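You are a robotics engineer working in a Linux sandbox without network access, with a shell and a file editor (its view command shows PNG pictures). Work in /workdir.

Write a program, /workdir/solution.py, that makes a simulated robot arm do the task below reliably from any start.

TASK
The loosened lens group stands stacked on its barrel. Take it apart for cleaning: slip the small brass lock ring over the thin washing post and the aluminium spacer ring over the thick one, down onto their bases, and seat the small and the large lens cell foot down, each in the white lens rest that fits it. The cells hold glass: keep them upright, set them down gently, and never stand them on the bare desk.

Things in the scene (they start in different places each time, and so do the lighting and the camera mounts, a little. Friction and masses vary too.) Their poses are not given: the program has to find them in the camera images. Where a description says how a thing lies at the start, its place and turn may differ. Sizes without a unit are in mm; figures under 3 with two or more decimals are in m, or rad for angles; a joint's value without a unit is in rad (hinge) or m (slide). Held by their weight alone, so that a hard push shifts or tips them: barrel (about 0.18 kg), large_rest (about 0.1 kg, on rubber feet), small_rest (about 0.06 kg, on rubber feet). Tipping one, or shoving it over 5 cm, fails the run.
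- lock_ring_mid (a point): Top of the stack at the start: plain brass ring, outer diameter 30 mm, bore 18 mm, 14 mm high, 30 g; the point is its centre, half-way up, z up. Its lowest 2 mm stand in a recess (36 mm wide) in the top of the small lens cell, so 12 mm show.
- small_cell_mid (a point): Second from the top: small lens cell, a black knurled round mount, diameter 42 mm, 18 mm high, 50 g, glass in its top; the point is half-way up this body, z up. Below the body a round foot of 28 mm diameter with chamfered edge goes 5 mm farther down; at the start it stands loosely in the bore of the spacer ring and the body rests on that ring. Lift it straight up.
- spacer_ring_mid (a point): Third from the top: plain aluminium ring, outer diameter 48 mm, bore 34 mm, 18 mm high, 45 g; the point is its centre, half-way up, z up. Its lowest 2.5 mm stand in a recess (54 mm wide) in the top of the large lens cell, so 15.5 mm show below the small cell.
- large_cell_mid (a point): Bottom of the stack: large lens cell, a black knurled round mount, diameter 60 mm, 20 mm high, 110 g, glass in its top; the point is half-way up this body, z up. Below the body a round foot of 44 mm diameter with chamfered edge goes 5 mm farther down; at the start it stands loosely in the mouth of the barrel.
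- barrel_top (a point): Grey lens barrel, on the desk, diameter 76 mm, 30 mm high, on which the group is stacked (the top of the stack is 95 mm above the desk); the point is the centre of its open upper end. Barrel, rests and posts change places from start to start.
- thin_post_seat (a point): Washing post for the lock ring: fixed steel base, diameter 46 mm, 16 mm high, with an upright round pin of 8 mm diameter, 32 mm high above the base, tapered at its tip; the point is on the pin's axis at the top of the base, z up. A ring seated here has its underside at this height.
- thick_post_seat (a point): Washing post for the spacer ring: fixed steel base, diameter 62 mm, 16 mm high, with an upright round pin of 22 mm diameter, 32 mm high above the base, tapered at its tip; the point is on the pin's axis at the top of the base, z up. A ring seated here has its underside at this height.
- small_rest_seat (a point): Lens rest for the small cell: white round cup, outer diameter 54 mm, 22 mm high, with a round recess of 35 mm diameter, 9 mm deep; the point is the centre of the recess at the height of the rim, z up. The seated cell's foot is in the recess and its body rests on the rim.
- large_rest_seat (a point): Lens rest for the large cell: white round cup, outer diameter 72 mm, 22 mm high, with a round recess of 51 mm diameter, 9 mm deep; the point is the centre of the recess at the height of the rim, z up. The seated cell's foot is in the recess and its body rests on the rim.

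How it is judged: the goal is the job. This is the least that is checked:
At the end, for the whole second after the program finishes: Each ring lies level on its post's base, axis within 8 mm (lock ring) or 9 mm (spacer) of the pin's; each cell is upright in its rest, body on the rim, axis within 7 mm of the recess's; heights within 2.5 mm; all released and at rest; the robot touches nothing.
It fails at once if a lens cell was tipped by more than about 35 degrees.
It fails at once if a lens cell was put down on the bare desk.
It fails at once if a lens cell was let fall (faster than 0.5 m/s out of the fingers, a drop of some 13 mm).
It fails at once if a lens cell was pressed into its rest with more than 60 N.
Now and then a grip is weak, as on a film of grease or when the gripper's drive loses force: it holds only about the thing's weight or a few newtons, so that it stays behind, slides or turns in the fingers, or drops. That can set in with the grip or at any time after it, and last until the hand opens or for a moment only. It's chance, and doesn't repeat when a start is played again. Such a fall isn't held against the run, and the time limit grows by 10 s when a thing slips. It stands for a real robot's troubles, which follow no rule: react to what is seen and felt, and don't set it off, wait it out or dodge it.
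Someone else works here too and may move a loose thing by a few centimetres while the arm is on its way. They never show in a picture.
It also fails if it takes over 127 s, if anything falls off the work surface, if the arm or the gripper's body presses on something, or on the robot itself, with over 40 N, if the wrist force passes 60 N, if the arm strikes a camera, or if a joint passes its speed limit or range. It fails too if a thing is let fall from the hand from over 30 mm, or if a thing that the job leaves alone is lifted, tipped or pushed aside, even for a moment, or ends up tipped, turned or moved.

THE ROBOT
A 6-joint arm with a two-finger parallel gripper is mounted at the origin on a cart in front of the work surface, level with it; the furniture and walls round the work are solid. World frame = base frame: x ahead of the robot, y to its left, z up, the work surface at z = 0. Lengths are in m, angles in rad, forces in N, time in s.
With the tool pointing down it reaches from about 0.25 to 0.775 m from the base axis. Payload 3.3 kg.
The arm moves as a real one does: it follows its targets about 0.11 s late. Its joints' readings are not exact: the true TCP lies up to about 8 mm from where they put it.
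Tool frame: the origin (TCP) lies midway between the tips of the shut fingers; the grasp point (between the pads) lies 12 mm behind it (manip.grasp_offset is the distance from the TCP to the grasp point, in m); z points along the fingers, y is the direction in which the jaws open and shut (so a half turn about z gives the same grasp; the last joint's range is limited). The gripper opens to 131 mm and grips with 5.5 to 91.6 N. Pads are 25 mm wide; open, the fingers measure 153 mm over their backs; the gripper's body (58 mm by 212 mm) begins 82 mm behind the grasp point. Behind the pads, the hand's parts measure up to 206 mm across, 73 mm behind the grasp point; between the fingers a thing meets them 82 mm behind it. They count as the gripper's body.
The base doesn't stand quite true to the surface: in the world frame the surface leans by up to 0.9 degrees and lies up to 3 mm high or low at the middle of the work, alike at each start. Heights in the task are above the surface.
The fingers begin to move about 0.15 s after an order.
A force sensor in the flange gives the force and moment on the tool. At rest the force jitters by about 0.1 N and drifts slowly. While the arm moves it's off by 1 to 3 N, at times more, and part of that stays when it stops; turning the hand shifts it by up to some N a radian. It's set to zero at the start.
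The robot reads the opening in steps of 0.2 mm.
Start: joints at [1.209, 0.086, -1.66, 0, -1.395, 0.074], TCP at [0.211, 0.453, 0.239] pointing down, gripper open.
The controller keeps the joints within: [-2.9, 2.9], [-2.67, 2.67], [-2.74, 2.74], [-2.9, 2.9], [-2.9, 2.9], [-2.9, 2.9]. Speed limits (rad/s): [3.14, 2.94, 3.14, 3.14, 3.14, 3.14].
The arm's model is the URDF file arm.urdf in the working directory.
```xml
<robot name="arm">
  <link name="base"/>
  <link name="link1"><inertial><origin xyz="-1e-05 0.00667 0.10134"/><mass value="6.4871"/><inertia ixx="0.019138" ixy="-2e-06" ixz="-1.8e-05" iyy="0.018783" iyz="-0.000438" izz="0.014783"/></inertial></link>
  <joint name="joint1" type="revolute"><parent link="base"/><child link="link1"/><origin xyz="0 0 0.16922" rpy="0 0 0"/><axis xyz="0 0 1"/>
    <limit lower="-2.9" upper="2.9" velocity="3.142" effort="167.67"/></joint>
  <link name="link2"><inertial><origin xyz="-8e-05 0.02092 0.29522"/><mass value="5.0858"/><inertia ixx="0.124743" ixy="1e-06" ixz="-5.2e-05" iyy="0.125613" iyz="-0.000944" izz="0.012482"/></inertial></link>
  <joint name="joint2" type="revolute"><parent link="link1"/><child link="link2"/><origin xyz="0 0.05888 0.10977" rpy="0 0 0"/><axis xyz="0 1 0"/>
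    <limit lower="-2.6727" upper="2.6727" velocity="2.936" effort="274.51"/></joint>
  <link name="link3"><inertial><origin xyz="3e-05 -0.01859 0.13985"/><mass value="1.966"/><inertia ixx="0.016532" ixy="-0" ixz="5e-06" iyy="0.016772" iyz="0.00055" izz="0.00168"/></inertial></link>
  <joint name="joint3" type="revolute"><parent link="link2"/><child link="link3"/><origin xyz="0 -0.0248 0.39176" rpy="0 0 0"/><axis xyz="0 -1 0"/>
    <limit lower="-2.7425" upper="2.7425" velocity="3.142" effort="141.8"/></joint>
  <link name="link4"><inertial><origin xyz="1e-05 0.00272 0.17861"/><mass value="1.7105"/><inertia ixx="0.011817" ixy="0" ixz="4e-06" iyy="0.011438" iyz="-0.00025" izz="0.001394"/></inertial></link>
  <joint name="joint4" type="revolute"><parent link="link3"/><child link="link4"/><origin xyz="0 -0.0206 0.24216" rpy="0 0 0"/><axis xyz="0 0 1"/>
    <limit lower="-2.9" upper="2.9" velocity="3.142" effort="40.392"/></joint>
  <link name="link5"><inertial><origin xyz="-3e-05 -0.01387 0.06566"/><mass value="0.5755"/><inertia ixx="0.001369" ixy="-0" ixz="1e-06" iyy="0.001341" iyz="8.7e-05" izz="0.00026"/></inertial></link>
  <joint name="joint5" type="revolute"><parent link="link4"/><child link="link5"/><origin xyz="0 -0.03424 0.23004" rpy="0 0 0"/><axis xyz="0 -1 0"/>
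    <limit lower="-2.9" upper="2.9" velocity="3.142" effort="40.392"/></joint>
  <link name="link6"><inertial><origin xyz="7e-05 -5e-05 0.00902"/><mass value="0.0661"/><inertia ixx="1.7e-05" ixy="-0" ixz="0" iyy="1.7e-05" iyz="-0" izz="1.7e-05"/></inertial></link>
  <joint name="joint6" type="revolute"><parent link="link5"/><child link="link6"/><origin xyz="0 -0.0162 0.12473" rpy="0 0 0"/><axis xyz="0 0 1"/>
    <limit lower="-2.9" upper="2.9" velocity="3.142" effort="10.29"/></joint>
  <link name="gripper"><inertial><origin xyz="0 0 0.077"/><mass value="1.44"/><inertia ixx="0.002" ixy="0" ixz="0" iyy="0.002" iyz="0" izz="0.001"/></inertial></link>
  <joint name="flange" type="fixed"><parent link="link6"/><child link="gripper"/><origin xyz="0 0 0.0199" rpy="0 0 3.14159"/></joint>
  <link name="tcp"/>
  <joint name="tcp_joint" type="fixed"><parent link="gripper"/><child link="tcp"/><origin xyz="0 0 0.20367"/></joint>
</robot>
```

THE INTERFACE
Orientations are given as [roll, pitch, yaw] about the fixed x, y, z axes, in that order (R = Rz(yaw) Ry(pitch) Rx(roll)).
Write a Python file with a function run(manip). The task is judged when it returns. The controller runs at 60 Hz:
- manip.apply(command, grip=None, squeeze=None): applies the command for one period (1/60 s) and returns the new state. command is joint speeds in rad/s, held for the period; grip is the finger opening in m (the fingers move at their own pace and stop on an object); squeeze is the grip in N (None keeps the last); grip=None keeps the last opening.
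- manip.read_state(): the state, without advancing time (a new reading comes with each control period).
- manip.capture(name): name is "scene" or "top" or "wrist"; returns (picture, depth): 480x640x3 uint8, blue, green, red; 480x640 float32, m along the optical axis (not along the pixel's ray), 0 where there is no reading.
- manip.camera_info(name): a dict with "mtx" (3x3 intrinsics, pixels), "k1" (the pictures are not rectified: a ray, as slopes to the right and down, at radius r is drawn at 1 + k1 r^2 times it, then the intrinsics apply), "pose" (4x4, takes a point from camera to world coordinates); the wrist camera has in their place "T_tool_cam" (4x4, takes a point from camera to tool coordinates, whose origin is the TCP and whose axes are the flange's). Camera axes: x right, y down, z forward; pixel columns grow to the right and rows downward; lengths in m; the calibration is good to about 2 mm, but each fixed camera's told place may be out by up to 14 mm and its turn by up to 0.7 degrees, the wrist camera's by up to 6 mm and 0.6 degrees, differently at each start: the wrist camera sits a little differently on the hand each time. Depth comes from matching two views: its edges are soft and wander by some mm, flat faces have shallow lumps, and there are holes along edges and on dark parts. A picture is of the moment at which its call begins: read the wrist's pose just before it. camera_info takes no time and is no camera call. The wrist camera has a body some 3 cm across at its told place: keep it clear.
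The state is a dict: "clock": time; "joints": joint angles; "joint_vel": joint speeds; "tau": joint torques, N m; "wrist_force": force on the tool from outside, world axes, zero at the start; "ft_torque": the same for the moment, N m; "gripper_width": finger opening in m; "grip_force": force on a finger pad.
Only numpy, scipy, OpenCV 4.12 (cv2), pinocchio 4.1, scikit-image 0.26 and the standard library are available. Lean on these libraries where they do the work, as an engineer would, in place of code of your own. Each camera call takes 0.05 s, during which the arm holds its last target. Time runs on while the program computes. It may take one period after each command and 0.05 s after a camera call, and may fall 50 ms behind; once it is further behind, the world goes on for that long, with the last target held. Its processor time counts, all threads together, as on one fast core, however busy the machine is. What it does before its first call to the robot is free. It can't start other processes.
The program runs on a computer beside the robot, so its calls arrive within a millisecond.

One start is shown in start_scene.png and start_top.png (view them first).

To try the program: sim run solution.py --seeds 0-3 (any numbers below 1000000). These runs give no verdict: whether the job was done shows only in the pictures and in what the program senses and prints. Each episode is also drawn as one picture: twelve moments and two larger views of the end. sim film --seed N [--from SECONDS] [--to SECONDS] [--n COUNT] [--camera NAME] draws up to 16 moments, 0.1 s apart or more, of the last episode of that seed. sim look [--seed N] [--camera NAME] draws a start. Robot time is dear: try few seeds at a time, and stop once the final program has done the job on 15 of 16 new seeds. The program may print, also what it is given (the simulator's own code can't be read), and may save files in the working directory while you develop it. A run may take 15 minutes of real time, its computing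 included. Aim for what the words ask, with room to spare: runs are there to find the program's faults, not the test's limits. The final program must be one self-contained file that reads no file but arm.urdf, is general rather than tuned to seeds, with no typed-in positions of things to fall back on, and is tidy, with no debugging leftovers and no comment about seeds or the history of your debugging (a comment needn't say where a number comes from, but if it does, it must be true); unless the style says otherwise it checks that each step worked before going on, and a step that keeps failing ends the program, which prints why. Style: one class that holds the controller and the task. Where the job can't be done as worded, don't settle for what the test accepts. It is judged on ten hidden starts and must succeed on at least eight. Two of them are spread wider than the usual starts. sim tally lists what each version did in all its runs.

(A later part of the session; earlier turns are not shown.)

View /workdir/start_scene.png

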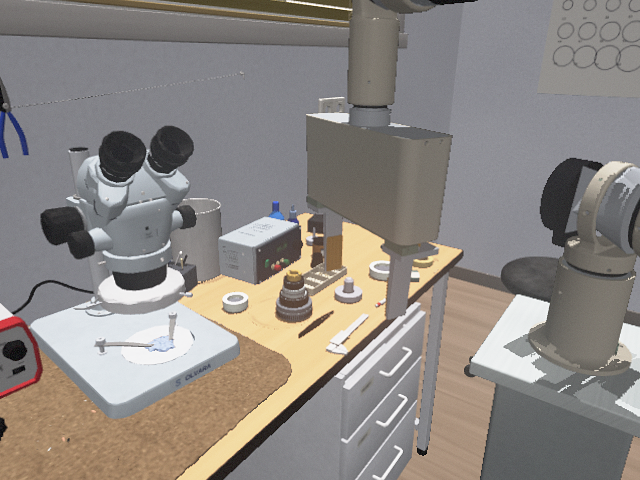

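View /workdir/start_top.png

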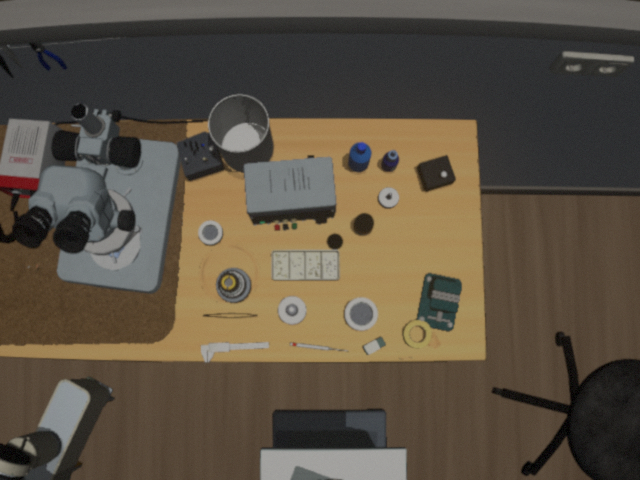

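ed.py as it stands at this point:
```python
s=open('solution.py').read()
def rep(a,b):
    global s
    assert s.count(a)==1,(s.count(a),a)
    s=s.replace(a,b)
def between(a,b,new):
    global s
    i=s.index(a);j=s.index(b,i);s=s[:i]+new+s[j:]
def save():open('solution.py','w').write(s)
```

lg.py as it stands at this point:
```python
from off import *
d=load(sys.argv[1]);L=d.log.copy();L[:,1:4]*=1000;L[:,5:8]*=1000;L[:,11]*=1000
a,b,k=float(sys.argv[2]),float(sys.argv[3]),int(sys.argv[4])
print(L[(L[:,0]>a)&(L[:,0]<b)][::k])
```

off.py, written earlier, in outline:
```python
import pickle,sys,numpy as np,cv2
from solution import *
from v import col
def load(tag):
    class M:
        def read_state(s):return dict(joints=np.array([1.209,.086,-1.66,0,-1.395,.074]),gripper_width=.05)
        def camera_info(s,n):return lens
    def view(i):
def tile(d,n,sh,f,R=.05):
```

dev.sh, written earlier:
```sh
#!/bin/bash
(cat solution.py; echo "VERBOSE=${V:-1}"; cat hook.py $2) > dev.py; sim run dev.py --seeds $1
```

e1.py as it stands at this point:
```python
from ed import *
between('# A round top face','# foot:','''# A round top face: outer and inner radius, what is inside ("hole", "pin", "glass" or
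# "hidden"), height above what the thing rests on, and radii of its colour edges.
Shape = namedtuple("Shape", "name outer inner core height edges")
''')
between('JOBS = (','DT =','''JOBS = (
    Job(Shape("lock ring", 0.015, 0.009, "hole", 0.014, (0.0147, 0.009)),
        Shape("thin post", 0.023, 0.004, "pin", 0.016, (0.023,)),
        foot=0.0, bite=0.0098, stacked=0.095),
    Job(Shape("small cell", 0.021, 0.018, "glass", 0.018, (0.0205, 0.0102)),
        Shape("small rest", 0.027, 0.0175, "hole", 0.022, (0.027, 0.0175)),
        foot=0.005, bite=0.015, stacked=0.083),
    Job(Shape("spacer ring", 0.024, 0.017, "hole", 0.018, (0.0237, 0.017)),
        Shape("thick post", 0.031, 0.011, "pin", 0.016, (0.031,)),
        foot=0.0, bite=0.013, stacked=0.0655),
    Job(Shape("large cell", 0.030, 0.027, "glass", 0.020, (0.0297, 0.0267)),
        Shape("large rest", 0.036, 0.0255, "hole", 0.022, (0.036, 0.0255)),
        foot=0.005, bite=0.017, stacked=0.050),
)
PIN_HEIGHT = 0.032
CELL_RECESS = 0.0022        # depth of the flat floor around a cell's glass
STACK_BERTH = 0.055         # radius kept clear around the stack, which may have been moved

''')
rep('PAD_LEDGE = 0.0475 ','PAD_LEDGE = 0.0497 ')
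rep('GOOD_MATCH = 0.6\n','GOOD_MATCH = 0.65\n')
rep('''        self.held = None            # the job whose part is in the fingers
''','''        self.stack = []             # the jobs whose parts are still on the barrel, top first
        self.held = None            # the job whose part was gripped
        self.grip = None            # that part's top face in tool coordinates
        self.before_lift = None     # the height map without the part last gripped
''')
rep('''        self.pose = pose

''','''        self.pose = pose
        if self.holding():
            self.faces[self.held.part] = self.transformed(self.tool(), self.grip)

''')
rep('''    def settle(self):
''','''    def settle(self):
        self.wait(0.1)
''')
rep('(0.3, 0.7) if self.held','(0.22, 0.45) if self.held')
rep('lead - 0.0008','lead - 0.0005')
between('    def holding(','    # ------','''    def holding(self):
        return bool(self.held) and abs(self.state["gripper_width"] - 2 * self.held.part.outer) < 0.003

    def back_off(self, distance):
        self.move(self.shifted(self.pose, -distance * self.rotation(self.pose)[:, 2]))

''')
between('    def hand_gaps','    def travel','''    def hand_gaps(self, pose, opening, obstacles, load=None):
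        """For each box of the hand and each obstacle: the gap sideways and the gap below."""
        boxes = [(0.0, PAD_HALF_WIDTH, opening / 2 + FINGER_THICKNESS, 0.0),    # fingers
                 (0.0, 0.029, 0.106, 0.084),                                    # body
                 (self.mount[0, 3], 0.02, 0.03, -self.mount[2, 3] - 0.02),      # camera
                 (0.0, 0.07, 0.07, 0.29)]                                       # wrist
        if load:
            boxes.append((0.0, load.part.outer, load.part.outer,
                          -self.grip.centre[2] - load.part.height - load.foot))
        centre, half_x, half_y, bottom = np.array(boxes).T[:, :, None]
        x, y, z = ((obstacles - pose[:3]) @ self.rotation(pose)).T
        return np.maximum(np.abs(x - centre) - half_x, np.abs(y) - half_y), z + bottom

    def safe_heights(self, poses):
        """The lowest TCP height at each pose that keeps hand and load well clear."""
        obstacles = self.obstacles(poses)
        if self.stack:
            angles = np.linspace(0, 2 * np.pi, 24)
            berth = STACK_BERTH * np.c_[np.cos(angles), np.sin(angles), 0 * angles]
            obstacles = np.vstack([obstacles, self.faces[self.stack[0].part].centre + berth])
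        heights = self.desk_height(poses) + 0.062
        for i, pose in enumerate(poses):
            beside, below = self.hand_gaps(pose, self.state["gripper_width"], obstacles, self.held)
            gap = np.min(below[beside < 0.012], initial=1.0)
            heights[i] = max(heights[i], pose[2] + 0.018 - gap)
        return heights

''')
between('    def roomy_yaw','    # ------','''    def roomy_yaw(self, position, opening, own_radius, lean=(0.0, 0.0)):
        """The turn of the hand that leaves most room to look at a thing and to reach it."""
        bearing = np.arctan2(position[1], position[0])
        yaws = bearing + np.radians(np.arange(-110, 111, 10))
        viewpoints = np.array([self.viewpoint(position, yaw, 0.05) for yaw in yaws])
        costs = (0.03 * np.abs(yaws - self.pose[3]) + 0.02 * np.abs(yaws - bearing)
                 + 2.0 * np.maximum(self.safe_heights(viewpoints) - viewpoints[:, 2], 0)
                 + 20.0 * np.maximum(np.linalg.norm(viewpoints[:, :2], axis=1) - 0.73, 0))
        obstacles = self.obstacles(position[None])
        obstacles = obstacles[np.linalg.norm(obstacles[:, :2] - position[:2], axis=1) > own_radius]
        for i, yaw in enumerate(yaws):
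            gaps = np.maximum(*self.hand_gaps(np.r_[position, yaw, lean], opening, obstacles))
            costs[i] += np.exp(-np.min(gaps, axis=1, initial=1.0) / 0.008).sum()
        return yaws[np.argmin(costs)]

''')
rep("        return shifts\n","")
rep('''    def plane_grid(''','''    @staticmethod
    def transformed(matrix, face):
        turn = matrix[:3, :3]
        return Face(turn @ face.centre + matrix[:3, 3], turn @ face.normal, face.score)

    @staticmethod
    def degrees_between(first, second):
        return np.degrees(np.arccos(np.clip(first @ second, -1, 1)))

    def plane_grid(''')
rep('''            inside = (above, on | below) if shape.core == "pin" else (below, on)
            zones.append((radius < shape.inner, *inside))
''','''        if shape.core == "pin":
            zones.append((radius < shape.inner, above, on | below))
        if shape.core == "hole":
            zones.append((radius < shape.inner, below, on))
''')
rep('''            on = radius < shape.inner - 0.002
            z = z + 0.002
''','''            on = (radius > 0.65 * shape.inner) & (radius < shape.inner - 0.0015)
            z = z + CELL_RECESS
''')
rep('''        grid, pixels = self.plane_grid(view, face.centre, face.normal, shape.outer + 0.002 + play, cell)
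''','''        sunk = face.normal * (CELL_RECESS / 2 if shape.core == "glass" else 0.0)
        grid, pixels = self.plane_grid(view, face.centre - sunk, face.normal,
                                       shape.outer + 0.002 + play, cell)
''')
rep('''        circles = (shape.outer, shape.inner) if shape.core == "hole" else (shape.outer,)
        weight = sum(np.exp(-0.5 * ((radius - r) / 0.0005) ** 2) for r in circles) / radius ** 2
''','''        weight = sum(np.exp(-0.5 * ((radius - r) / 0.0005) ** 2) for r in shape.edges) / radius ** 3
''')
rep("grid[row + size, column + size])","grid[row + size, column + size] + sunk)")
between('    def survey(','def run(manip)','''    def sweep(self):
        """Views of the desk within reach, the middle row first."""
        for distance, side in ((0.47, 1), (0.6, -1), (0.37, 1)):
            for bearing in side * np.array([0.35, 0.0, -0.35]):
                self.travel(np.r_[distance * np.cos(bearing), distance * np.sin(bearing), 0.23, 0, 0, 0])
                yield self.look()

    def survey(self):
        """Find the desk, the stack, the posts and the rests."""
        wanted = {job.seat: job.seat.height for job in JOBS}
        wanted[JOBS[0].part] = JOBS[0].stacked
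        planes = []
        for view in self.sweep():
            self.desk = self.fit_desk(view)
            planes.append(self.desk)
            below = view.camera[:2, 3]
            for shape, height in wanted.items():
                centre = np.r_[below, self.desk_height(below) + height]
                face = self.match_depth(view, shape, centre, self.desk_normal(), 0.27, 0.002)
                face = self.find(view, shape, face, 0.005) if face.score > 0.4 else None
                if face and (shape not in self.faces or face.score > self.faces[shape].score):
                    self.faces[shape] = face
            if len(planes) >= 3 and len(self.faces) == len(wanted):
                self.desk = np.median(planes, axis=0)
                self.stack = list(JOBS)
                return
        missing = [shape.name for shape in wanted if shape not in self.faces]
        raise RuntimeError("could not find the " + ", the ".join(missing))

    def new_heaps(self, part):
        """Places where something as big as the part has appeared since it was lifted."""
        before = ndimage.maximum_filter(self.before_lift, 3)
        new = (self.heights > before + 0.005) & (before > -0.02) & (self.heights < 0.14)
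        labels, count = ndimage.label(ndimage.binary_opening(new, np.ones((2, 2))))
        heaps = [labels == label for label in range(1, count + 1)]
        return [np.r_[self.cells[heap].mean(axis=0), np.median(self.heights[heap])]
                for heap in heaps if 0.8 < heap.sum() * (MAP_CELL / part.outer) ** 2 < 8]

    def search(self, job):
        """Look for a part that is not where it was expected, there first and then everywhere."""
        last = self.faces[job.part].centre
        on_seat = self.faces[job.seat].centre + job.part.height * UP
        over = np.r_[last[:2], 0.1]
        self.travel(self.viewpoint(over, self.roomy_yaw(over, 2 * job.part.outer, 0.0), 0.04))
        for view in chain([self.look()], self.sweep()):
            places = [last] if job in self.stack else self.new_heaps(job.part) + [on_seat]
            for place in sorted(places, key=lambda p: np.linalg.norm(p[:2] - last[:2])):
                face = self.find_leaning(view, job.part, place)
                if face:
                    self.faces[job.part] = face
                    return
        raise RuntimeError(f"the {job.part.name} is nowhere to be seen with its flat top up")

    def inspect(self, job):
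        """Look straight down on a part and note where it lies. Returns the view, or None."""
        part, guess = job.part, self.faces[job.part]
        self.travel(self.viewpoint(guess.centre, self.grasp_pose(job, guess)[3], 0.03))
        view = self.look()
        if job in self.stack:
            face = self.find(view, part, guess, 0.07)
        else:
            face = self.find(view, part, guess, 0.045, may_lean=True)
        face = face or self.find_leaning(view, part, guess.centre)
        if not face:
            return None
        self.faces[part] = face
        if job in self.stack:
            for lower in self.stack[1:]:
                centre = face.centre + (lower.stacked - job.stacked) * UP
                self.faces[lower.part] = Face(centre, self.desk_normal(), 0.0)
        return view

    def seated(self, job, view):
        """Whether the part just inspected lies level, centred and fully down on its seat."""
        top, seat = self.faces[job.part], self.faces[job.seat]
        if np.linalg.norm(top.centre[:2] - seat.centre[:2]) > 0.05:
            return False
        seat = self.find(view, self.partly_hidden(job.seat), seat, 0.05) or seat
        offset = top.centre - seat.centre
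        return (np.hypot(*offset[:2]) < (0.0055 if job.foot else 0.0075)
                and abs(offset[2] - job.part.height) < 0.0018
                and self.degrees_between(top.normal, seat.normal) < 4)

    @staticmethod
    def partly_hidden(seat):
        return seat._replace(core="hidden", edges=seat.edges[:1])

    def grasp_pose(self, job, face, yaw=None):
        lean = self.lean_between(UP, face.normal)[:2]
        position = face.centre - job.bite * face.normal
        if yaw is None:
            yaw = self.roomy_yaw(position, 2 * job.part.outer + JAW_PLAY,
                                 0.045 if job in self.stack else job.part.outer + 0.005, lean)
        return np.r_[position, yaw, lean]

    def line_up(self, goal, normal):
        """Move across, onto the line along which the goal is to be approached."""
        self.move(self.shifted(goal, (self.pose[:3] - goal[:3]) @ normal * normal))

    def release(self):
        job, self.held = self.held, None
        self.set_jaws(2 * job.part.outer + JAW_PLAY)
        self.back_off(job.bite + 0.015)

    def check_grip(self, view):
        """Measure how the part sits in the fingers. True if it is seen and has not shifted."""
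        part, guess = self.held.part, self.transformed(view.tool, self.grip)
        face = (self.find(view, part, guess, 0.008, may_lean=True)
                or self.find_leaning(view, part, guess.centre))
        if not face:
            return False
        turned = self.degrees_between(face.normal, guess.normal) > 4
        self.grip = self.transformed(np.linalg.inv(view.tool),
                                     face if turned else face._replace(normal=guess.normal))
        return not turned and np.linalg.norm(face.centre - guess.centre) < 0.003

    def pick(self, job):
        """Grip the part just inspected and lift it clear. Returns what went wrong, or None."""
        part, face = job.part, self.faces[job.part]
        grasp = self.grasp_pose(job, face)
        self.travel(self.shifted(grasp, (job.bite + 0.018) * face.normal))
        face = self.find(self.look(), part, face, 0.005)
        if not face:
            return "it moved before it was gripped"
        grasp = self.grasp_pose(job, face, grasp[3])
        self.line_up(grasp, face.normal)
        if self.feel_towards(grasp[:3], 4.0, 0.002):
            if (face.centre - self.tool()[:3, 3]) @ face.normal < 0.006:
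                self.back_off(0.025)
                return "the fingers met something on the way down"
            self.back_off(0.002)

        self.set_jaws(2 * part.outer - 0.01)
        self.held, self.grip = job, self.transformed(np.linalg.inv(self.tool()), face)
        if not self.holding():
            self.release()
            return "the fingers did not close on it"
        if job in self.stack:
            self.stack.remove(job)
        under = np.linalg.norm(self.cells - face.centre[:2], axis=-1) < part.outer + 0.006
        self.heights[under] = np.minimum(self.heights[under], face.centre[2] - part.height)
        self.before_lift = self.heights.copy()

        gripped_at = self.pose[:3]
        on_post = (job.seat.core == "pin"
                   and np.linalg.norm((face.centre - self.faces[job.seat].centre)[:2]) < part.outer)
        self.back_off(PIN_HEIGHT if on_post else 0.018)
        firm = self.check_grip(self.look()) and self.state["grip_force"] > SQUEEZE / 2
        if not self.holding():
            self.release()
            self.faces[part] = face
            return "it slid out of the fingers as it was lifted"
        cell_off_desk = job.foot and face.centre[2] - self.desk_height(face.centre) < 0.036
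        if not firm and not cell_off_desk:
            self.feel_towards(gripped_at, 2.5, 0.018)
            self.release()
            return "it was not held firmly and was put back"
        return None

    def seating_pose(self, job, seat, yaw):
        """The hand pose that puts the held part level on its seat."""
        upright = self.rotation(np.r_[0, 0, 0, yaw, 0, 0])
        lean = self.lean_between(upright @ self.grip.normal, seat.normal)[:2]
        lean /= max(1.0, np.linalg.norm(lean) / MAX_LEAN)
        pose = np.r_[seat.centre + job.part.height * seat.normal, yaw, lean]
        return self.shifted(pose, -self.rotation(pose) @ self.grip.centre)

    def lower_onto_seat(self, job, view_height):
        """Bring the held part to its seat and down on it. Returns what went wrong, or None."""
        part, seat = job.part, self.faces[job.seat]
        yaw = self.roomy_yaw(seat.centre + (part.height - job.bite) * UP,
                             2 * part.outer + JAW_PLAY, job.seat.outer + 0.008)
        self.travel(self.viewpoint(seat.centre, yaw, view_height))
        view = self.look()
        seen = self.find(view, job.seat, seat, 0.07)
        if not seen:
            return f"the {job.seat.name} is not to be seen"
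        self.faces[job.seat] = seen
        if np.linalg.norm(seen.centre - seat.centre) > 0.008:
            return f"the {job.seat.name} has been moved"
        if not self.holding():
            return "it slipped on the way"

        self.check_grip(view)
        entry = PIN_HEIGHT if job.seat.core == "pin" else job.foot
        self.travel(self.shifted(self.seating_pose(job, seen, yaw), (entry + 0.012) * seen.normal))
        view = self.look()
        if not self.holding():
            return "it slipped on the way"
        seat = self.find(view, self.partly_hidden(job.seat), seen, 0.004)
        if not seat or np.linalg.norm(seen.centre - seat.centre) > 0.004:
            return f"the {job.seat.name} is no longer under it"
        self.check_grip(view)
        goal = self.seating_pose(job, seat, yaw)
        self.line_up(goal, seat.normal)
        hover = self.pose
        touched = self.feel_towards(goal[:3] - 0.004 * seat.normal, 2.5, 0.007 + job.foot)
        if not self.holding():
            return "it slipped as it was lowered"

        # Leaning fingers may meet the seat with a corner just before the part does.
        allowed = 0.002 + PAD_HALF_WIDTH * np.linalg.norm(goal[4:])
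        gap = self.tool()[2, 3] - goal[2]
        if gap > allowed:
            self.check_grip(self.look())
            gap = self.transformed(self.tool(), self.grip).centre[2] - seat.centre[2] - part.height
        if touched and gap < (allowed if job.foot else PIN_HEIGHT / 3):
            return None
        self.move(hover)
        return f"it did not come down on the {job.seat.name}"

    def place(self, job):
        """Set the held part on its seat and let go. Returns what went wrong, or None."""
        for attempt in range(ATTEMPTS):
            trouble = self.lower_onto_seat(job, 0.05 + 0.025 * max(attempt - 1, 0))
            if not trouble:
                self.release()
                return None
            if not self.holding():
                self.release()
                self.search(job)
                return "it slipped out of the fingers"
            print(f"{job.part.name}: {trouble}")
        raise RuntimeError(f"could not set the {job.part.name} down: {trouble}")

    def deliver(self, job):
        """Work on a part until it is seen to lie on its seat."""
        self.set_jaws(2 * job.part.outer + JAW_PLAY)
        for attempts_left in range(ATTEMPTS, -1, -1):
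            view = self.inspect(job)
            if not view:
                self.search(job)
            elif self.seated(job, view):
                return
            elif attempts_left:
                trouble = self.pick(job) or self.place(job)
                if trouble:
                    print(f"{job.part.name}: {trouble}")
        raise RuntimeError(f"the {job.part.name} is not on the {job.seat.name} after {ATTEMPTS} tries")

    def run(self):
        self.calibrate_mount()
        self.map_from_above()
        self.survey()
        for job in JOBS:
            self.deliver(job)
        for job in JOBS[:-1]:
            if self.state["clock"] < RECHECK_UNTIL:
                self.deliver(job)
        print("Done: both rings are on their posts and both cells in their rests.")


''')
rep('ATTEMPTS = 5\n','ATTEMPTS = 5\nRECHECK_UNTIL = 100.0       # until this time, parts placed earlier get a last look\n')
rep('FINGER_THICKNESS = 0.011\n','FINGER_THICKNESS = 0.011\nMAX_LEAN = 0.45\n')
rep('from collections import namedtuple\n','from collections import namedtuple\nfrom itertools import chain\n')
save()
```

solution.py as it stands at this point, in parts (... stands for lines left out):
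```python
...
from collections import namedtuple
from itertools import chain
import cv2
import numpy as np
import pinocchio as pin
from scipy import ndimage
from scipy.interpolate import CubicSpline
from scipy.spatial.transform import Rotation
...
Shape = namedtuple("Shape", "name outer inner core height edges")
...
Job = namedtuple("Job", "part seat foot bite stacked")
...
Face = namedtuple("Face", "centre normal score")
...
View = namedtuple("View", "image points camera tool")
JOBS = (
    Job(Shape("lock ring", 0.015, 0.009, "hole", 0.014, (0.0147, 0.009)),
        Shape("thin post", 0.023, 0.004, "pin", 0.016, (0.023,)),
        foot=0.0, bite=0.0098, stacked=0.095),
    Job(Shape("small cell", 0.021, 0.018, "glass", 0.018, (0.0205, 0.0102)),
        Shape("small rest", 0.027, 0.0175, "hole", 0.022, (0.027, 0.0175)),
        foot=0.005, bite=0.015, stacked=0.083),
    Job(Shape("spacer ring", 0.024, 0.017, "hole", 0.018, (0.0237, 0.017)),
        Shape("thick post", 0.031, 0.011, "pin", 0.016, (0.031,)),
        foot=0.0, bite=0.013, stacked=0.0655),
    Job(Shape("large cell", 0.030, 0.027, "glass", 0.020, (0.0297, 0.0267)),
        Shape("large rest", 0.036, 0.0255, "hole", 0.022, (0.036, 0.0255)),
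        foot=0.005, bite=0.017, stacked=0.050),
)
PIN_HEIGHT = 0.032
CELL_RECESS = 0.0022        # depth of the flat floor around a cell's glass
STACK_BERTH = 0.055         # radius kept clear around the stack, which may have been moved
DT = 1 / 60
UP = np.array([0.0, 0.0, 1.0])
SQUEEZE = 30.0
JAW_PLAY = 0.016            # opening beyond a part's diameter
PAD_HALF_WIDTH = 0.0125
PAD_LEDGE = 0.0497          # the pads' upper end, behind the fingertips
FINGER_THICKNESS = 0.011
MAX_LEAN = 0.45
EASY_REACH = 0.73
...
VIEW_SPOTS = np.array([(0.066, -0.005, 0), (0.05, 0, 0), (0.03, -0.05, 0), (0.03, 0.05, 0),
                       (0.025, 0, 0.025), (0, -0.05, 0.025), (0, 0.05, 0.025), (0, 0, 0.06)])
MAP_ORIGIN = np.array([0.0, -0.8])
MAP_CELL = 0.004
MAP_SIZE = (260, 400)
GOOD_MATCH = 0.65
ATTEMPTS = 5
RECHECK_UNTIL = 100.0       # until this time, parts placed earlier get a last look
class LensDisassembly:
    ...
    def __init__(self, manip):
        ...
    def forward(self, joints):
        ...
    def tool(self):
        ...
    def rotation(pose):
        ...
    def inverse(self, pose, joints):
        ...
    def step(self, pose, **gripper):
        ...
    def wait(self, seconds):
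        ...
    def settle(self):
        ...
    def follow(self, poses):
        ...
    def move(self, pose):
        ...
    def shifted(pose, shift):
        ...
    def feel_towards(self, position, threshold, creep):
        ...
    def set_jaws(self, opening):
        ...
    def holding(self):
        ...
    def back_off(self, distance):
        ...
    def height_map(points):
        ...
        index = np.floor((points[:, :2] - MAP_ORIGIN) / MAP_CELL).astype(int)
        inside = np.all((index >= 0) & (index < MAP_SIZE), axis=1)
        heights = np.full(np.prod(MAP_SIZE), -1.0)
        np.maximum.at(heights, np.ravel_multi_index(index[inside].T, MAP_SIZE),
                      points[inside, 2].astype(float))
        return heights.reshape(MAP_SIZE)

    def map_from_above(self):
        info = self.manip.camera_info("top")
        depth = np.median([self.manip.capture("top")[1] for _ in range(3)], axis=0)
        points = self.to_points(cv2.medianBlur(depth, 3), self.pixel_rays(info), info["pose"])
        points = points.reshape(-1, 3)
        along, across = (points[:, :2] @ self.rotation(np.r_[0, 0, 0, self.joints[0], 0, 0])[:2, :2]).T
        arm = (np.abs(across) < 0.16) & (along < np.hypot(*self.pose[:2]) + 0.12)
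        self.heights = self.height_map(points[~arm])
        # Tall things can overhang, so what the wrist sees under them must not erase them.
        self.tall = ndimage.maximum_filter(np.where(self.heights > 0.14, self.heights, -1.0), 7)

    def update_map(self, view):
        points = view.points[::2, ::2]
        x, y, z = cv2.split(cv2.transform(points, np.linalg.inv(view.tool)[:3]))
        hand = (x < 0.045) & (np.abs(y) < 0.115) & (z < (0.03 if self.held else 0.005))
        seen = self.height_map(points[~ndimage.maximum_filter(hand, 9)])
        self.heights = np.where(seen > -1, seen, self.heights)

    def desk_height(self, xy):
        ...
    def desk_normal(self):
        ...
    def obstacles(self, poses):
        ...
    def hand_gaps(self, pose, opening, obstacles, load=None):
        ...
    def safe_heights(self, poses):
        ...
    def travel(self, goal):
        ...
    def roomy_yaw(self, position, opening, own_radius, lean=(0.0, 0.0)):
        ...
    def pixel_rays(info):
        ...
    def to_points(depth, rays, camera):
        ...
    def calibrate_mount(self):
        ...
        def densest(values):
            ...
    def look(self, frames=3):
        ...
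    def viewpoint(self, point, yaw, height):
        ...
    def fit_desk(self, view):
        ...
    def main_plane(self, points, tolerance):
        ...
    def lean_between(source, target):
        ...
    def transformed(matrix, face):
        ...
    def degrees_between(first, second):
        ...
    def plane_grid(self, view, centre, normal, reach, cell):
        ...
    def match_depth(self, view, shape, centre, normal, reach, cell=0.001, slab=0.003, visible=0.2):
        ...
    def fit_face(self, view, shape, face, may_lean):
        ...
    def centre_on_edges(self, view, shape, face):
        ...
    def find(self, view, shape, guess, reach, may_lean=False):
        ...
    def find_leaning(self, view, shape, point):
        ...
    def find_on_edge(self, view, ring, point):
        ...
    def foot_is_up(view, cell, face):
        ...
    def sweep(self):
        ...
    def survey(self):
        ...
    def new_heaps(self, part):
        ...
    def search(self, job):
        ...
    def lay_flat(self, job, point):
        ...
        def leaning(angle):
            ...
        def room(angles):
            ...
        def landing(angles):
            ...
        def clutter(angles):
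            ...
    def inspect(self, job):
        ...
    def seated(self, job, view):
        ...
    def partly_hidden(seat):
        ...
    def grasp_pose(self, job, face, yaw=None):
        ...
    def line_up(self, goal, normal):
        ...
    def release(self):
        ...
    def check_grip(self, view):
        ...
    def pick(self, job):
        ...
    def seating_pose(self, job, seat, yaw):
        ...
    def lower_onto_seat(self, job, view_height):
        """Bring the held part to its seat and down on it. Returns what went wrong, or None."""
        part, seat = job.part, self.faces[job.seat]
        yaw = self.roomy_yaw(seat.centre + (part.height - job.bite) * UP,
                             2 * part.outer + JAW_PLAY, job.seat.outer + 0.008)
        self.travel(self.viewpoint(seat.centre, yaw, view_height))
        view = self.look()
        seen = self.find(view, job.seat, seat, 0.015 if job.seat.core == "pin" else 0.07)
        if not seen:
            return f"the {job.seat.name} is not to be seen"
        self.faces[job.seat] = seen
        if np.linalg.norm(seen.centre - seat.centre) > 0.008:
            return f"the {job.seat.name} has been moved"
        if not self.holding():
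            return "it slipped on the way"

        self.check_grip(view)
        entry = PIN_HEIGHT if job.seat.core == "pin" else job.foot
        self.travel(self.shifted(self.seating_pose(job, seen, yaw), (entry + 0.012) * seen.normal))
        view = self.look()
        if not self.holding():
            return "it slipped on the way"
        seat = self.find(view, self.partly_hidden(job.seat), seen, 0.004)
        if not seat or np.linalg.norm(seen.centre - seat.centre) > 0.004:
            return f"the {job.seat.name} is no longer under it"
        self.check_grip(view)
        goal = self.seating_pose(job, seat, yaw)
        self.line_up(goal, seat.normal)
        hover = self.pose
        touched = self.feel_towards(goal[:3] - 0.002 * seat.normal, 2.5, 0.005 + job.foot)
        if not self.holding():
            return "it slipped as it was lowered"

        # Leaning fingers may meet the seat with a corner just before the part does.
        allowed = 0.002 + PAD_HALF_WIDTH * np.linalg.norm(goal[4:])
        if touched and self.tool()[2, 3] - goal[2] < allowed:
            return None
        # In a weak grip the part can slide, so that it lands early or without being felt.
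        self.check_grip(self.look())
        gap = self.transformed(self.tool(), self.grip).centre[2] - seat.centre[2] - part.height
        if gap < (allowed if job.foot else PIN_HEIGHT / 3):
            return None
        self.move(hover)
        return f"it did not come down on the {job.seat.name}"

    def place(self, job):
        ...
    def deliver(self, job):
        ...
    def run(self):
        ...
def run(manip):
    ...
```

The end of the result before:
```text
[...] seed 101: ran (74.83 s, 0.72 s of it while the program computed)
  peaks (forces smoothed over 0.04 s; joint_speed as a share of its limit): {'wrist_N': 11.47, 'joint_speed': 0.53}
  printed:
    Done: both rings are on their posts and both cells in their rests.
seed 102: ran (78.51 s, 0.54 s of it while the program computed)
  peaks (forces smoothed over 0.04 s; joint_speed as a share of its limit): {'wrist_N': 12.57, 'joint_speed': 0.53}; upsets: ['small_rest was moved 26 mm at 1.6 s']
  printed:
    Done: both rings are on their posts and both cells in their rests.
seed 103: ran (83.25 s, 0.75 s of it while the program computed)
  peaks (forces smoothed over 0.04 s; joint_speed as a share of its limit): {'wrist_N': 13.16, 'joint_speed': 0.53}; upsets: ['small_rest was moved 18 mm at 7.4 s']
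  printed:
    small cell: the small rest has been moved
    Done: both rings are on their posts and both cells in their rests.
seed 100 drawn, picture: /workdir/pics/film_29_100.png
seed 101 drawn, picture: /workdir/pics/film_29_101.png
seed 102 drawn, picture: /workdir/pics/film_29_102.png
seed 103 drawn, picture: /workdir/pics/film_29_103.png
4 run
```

```bash
cd /workdir; cat > e7.py <<'E'
from ed import *
rep("goal[:3] - 0.002 * seat.normal, 2.5, 0.005 + job.foot","goal[:3] - 0.004 * seat.normal, 2.5, 0.007 + job.foot")
rep("        if gap < (allowed if","        if -0.002 < gap < (allowed if")
rep('''        along, across = (points[:, :2] @ self.rotation(np.r_[0, 0, 0, self.joints[0], 0, 0])[:2, :2]).T
''','''        along, across, _ = (points @ pin.rpy.rpyToMatrix(0.0, 0.0, self.joints[0])).T
''')
rep('''    def map_from_above(self):
''','''    def map_from_above(self):
        """Start the height map from the top camera, leaving out the arm itself."""
''')
rep('''    def update_map(self, view):
''','''    def update_map(self, view):
        """Enter what a wrist view shows, leaving out the hand and its load."""
''')
save()
E
python3 e7.py; sim run solution.py --seeds 200-203; sim run solution.py --seeds 204-207
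```

```text
seed 200: ran (79.74 s, 0.53 s of it while the program computed)
  peaks (forces smoothed over 0.04 s; joint_speed as a share of its limit): {'wrist_N': 9.42, 'joint_speed': 0.52}
  printed:
    Done: both rings are on their posts and both cells in their rests.
seed 201: ran (77.24 s, 0.57 s of it while the program computed)
  peaks (forces smoothed over 0.04 s; joint_speed as a share of its limit): {'wrist_N': 12.06, 'joint_speed': 0.53}
  printed:
    Done: both rings are on their posts and both cells in their rests.
seed 202: ran (19.61 s, 0.74 s of it while the program computed)
  peaks (forces smoothed over 0.04 s; joint_speed as a share of its limit): {'wrist_N': 2.23, 'joint_speed': 0.34}
  printed:
    Stopped: the arm cannot reach [ 0.68  -0.143  0.458].
seed 203: ran (82.13 s, 0.65 s of it while the program computed)
  peaks (forces smoothed over 0.04 s; joint_speed as a share of its limit): {'wrist_N': 12.36, 'joint_speed': 0.52}; upsets: ['small_rest was moved 23 mm at 29.5 s']
  printed:
    small cell: the small rest has been moved
    Done: both rings are on their posts and both cells in their rests.
seed 200 drawn, picture: /workdir/pics/film_33_200.png
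seed 201 drawn, picture: /workdir/pics/film_33_201.png
seed 202 drawn, picture: /workdir/pics/film_33_202.png
seed 203 drawn, picture: /workdir/pics/film_33_203.png
4 run
seed 204: ran (91.99 s, 0.72 s of it while the program computed)
  peaks (forces smoothed over 0.04 s; joint_speed as a share of its limit): {'wrist_N': 13.32, 'joint_speed': 0.53}
  printed:
    lock ring: it was not held firmly and was put back
    Done: both rings are on their posts and both cells in their rests.
seed 205: ran (89.5 s, 0.58 s of it while the program computed)
  peaks (forces smoothed over 0.04 s; joint_speed as a share of its limit): {'wrist_N': 12.47, 'joint_speed': 0.53}; upsets: ['small_rest was moved 21 mm at 13.4 s']
  printed:
    small cell: the small rest has been moved
    spacer ring: it was not held firmly and was put back
    Done: both rings are on their posts and both cells in their rests.
seed 206: ran (87.66 s, 0.62 s of it while the program computed)
  peaks (forces smoothed over 0.04 s; joint_speed as a share of its limit): {'wrist_N': 15.08, 'joint_speed': 0.53}; upsets: ['small_rest was moved 22 mm at 8.7 s']
  printed:
    small cell: the small rest has been moved
    Done: both rings are on their posts and both cells in their rests.
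seed 207: ran (90.33 s, 1.09 s of it while the program computed)
  peaks (forces smoothed over 0.04 s; joint_speed as a share of its limit): {'wrist_N': 13.59, 'joint_speed': 0.53}; upsets: ['small_rest was moved 16 mm at 1.1 s']
  printed:
    Done: both rings are on their posts and both cells in their rests.
seed 204 drawn, picture: /workdir/pics/film_37_204.png
seed 205 drawn, picture: /workdir/pics/film_37_205.png
seed 206 drawn, picture: /workdir/pics/film_37_206.png
seed 207 drawn, picture: /workdir/pics/film_37_207.png
4 run
```

```bash
cd /workdir; V=1 ./dev.sh 202-202 | tee o.txt; T=$(grep -o 'r[0-9]\{3,5\}$' o.txt); python3 lg.py $T 5 20 40; python3 -c "
from off import *
d=load('$T');cv2.imwrite('m2.png',cv2.resize(np.vstack([col(d.heights,0,.13),col(d.tall,0,.8)])[::-1,::-1],None,fx=2.5,fy=2.5,interpolation=0))
j=int((.8-.14)/.004);print(np.c_[d.cells[200:250:2,j,0],d.tall[200:250:2,j],d.heights[200:250:2,j]]*1000)"
```

View /workdir/m2.png

View /workdir/pics/film_33_202.png

```text
seed 202: ran (80.98 s, 0.88 s of it while the program computed)
  peaks (forces smoothed over 0.04 s; joint_speed as a share of its limit): {'wrist_N': 12.78, 'joint_speed': 0.53}
  printed:
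    cal [ 3.45  3.2  -3.15] None
      9.7 v4 lock ring [502.4  211.45  97.34] tilt [-0.06 -0.57] sc 0.83 edge [0. 0.] tool [68.73 -7.73 29.61]
     10.9 v5 lock ring [503.6  211.15  97.28] tilt [-0.06 -0.57] sc 0.85 edge [-0.3 -0.3] tool [ 0.29  1.19 19.43]
     12.8 feel False [0.37 0.05 0.53]
     13.9 v6 lock ring [503.68 211.15 115.11] tilt [-0.13 -0.45] sc 0.87 edge [-0.3 -0. ] tool [-0.16 -0.02 -9.42]
     13.9 grip True [-0.16 -0.02 -9.42] [ 0.05 -0.01] 29.999509146909986 0.029064
     17.9 v7 thin post [705.99 -82.11  16.13] tilt [-0.12 -0.59] sc 0.92 edge [-0.3  0. ] tool [66.47 -4.25 51.14]
     17.9 v7 lock ring [ 669.57 -138.18   76.57] tilt [-0.18  0.15] sc 0.85 edge [-0.  -0.6] tool [-0.24  0.04 -9.33]
     17.9 grip True [-0.24  0.04 -9.33] [ 0.05 -0.01] 29.999659991481167 0.029064
     19.1 v8 thin post [706.89 -82.01  16.06] tilt [-0.12 -0.59] sc 0.96 edge [-0.6 -0.9] tool [ 0.27  0.59 55.22]
     19.1 v8 lock ring [705.96 -82.57  80.59] tilt [-0.16 -0.14] sc 0.85 edge [-0.  -0.3] tool [-0.08 -0.08 -9.31]
     19.1 grip True [-0.08 -0.08 -9.31] [ 0.05 -0.01] 29.99971037119394 0.029064
     22.4 feel True [0.4  0.02 3.41]
     24.6 v9 lock ring [706.15 -82.09  29.98] tilt [-0.59 -0.27] sc 0.82 edge [-0.6  0. ] tool [64.98 -6.3  32.62]
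     24.6 seated lock ring True [ 0.17  0.01 13.85]
     27.0 v10 small cell [501.8  211.14  85.93] tilt [-0.09 -0.58] sc 0.91 edge [-0.6 -0.3] tool [66.09 -6.76 27.17]
     28.0 v11 small cell [502.7  211.14  85.77] tilt [-0.09 -0.58] sc 0.92 edge [-0.6 -1.5] tool [-0.27  0.95 18.92]
     30.2 feel False [ 0.45 -0.07  0.54]
     31.3 v12 small cell [502.91 211.16 103.43] tilt [-0.28 -0.8 ] sc 0.86 edge [-1.2 -1.5] tool [  0.01  -0.11 -14.43]
     31.3 grip True [  0.01  -0.11 -14.43] [0.03 0.04] 29.999278034374584 0.041328
     34.0 v13 small rest [437.98  26.07  22.38] tilt [ 0.   -0.54] sc 0.83 edge [-0.6  0.3] tool [63.87 -3.13 51.37]
     34.0 v13 small cell [373.88  30.2   88.17] tilt [0.23 0.07] sc 0.87 edge [-1.8  0. ] tool [ -0.29  -0.08 -14.42]
     34.0 grip True [ -0.29  -0.08 -14.42] [0.03 0.04] 30.000062730687205 0.041328
     35.5 v14 small rest [438.58  25.17  22.65] tilt [ 0.   -0.54] sc 0.94 edge [-0.9  0.6] tool [-0.02  0.89 40.65]
     35.5 v14 small cell [438.31  25.69  77.75] tilt [-0.3  -0.42] sc 0.86 edge [-1.5  0. ] tool [ -0.29  -0.08 -14.45]
     35.5 grip True [ -0.29  -0.08 -14.45] [0.03 0.04] 29.999349930149037 0.041328
     38.7 feel True [ 0.46 -0.3   3.8 ]
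     40.7 v15 small cell [438.73  25.83  40.61] tilt [ 0.24 -0.8 ] sc 0.93 edge [-0.3  0.6] tool [64.45 -5.47 30.26]
     40.7 seated small cell True [ 0.75 -0.24 18.23]
     42.4 v16 spacer ring [503.3  210.45  67.16] tilt [-0.09 -0.58] sc 0.77 edge [-0.   0.3] tool [68.93 -6.01 28.02]
     43.2 v17 spacer ring [503.9  209.65  67.47] tilt [-0.09 -0.58] sc 0.80 edge [-0.9 -0.3] tool [ 0.57  1.12 19.62]
     45.4 feel False [ 0.47 -0.04  0.56]
     46.5 v18 spacer ring [503.94 209.94  85.18] tilt [ 0.1 -0.7] sc 0.87 edge [-0.3  0.3] tool [ -0.26  -0.22 -12.49]
     46.5 grip True [ -0.26  -0.22 -12.49] [ 0.03 -0.04] 29.999794252216816 0.046535999999999994
     50.0 v19 thick post [517.97 -81.41  15.61] tilt [-0.16 -0.58] sc 0.92 edge [-0.6  0.3] tool [66.34 -4.7  51.31]
     50.0 v19 spacer ring [ 479.65 -136.22   79.44] tilt [0.2  0.25] sc 0.83 edge [-0.9 -1.2] tool [ -0.36  -0.02 -12.54]
     50.0 grip True [ -0.36  -0.02 -12.54] [ 0.03 -0.04] 30.00003343964636 0.046535999999999994
     51.2 v20 thick post [519.47 -80.71  15.58] tilt [-0.16 -0.58] sc 0.95 edge [ 0.  -0.3] tool [ 0.93  0.42 56.06]
     51.2 v20 spacer ring [518.1  -81.95  84.15] tilt [-0.02 -0.32] sc 0.87 edge [-0.  -0.3] tool [ -0.2   -0.14 -12.53]
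     51.2 grip True [ -0.2   -0.14 -12.53] [ 0.03 -0.04] 30.000230348450714 0.046535999999999994
     54.5 feel True [ 0.42 -0.08  3.52]
     56.4 v21 spacer ring [519.14 -80.63  33.38] tilt [-0.22 -0.53] sc 0.76 edge [0.3 0.3] tool [64.95 -6.52 31.28]
     56.4 seated spacer ring True [ 1.17  0.78 17.77]
     59.6 v22 large cell [503.3  210.75  51.82] tilt [-0.09 -0.58] sc 0.89 edge [-0.   0.3] tool [65.23 -5.49 27.64]
     60.5 v23 large cell [503.9  210.15  52.16] tilt [-0.09 -0.58] sc 0.92 edge [-0.9  0.9] tool [ 0.89  0.74 18.04]
     62.8 feel False [ 0.5  -0.07  0.56]
     63.9 v24 large cell [504.42 210.09  69.79] tilt [ 0.05 -0.57] sc 0.89 edge [-1.2 -0. ] tool [  0.26  -0.21 -16.43]
     63.9 grip True [  0.26  -0.21 -16.43] [ 0.04 -0.04] 29.99886453151703 0.059303999999999996
     66.1 v25 large rest [426.48 286.36  24.84] tilt [ 0.   -0.54] sc 0.86 edge [-0.6  0.6] tool [65.41 -5.43 50.15]
     66.1 v25 large cell [361.23 288.12  87.49] tilt [-0.01  0.03] sc 0.89 edge [-0.3 -0. ] tool [  0.46  -0.23 -12.62]
     66.1 grip False [  0.46  -0.23 -12.62] [ 0.04 -0.04] 30.000414625301346 0.059135999999999994
     67.4 v26 large rest [426.78 285.76  25.21] tilt [ 0.   -0.54] sc 0.94 edge [-1.2  0.9] tool [ 0.43  0.73 40.76]
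     67.4 v26 large cell [427.01 286.15  78.57] tilt [-0.04 -0.44] sc 0.90 edge [-0.3  0. ] tool [  0.66  -0.26 -12.6 ]
     67.4 grip True [  0.66  -0.26 -12.6 ] [ 0.04 -0.04] 29.999598349950247 0.059135999999999994
     70.3 feel True [0.48 0.05 3.68]
     72.0 v27 large cell [425.75 286.75  44.91] tilt [-0.07 -0.61] sc 0.90 edge [-0.   0.6] tool [62.15 -4.72 32.25]
     72.0 seated large cell True [-0.73  0.39 20.07]
     74.9 v28 lock ring [705.85 -82.09  29.75] tilt [-0.39 -0.24] sc 0.81 edge [-0.3  0. ] tool [65.73 -3.99 32.01]
     74.9 seated lock ring True [-0.13  0.02 13.62]
     77.5 v29 small cell [438.73  25.73  40.61] tilt [ 0.25 -0.81] sc 0.93 edge [0.  0.9] tool [65.27 -5.35 27.94]
     77.5 seated small cell True [ 0.75 -0.34 18.23]
     79.5 v30 spacer ring [519.84 -81.12  32.98] tilt [ 0.14 -0.65] sc 0.77 edge [-0.3 -0. ] tool [66.82 -5.04 30.92]
     79.5 seated spacer ring True [ 1.87  0.28 17.37]
    Done: both rings are on their posts and both cells in their rests.
    max z held 0.1058178705845397 data/r76423
seed 202 drawn, picture: /workdir/pics/film_38_202.png
1 run
[[   5.33  441.52 -161.17  230.     -0.    442.07 -160.87  230.67    1.49   -0.21   -0.14  131.21    0.  ]
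 [   5.99  563.61 -205.73  230.     -0.    560.66 -204.72  228.64    3.44   -1.22   -0.95  131.21    0.  ]
 [   6.98  563.62 -205.74  230.     -0.    563.99 -206.1   230.75    1.63   -0.25   -0.35  126.17    0.  ]
 [   7.65  563.59 -205.65  229.97    0.    564.01 -205.93  230.73    1.49   -0.23    0.01   46.03    0.  ]
 [   8.32  520.37  -69.22  160.36    0.14  531.84 -109.92  181.82    1.5    -1.1    -0.26   46.03    0.  ]
 [   8.98  447.73  160.06  126.78    0.38  453.22  137.84  127.74    1.84    0.74    0.35   46.03    0.  ]
 [   9.65  441.89  178.47  126.64    0.39  441.86  177.89  126.93    1.05   -0.12   -0.16   46.03    0.  ]
 [  10.47  502.38  211.27  116.4     0.4   503.87  212.12  115.37    0.41   -0.59    0.6    46.03    0.  ]
 [  11.28  503.58  210.96  115.84    0.4   502.52  211.81  116.92    0.72    0.42   -0.28   46.03    0.  ]
 [  11.95  503.6   211.13   99.43    0.4   504.16  211.28  102.77    1.2    -0.14    0.15   46.03    0.  ]
 [  12.62  503.61  211.24   87.84    0.4   503.97  211.3    88.96    1.17   -0.03    0.15   46.03    0.  ]
 [  13.28  503.61  211.24   87.86    0.4   503.97  211.29   87.92    1.26    0.3     0.3    29.06   30.  ]
 [  14.1   503.59  211.06  105.48    0.4   503.71  211.23  105.68    1.11   -0.07   -0.74   29.06   30.  ]
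 [  14.77  512.08  193.2   105.65    0.43  509.76  199.65  107.08    0.33    0.33   -0.16   29.06   30.  ]
 [  15.43  548.61  116.29  100.38    0.54  541.88  132.15  106.11    0.93    0.45    0.56   29.06   30.  ]
 [  16.1   603.32    1.08   65.64    0.72  594.69   19.27   66.71    0.45    0.29   -0.5    29.06   30.  ]
 [  16.77  649.77  -96.71   66.37    0.87  644.79  -85.08   67.88   -0.4     0.98   -0.51   29.06   30.  ]
 [  17.43  668.6  -136.37   66.67    0.93  667.86 -134.1    67.15    0.28    0.53   -0.78   29.06   30.  ]
 [  18.25  673.53 -131.77   66.68    0.93  670.45 -138.13   67.29   -0.53   -0.08   -0.59   29.06   30.  ]
 [  18.92  705.95  -82.45   71.16    0.93  705.2   -83.99   71.24    0.84    0.75   -0.73   29.06   30.  ]
 [  19.73  706.89  -82.5    67.1     0.93  707.13  -82.39   71.03    0.13    0.22   -0.01   29.06   30.  ]]
[[  802.   -1000.      54.31]
 [  810.   -1000.      53.92]
 [  818.   -1000.      37.85]
 [  826.     590.97    20.09]
 [  834.     593.78     6.75]
 [  842.     594.69     0.6 ]
 [  850.     594.69     0.49]
 [  858.     594.69     0.36]
 [  866.     594.69     0.69]
 [  874.   -1000.       0.97]
 [  882.     442.82     1.64]
 [  890.     442.82     0.83]
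 [  898.     442.82    12.78]
 [  906.     442.82   404.1 ]
 [  914.     425.06 -1000.  ]
 [  922.     349.58 -1000.  ]
 [  930.   -1000.   -1000.  ]
 [  938.   -1000.   -1000.  ]
 [  946.   -1000.   -1000.  ]
 [  954.   -1000.   -1000.  ]
 [  962.   -1000.   -1000.  ]
 [  970.   -1000.   -1000.  ]
 [  978.   -1000.   -1000.  ]
 [  986.   -1000.   -1000.  ]
 [  994.   -1000.   -1000.  ]]
```

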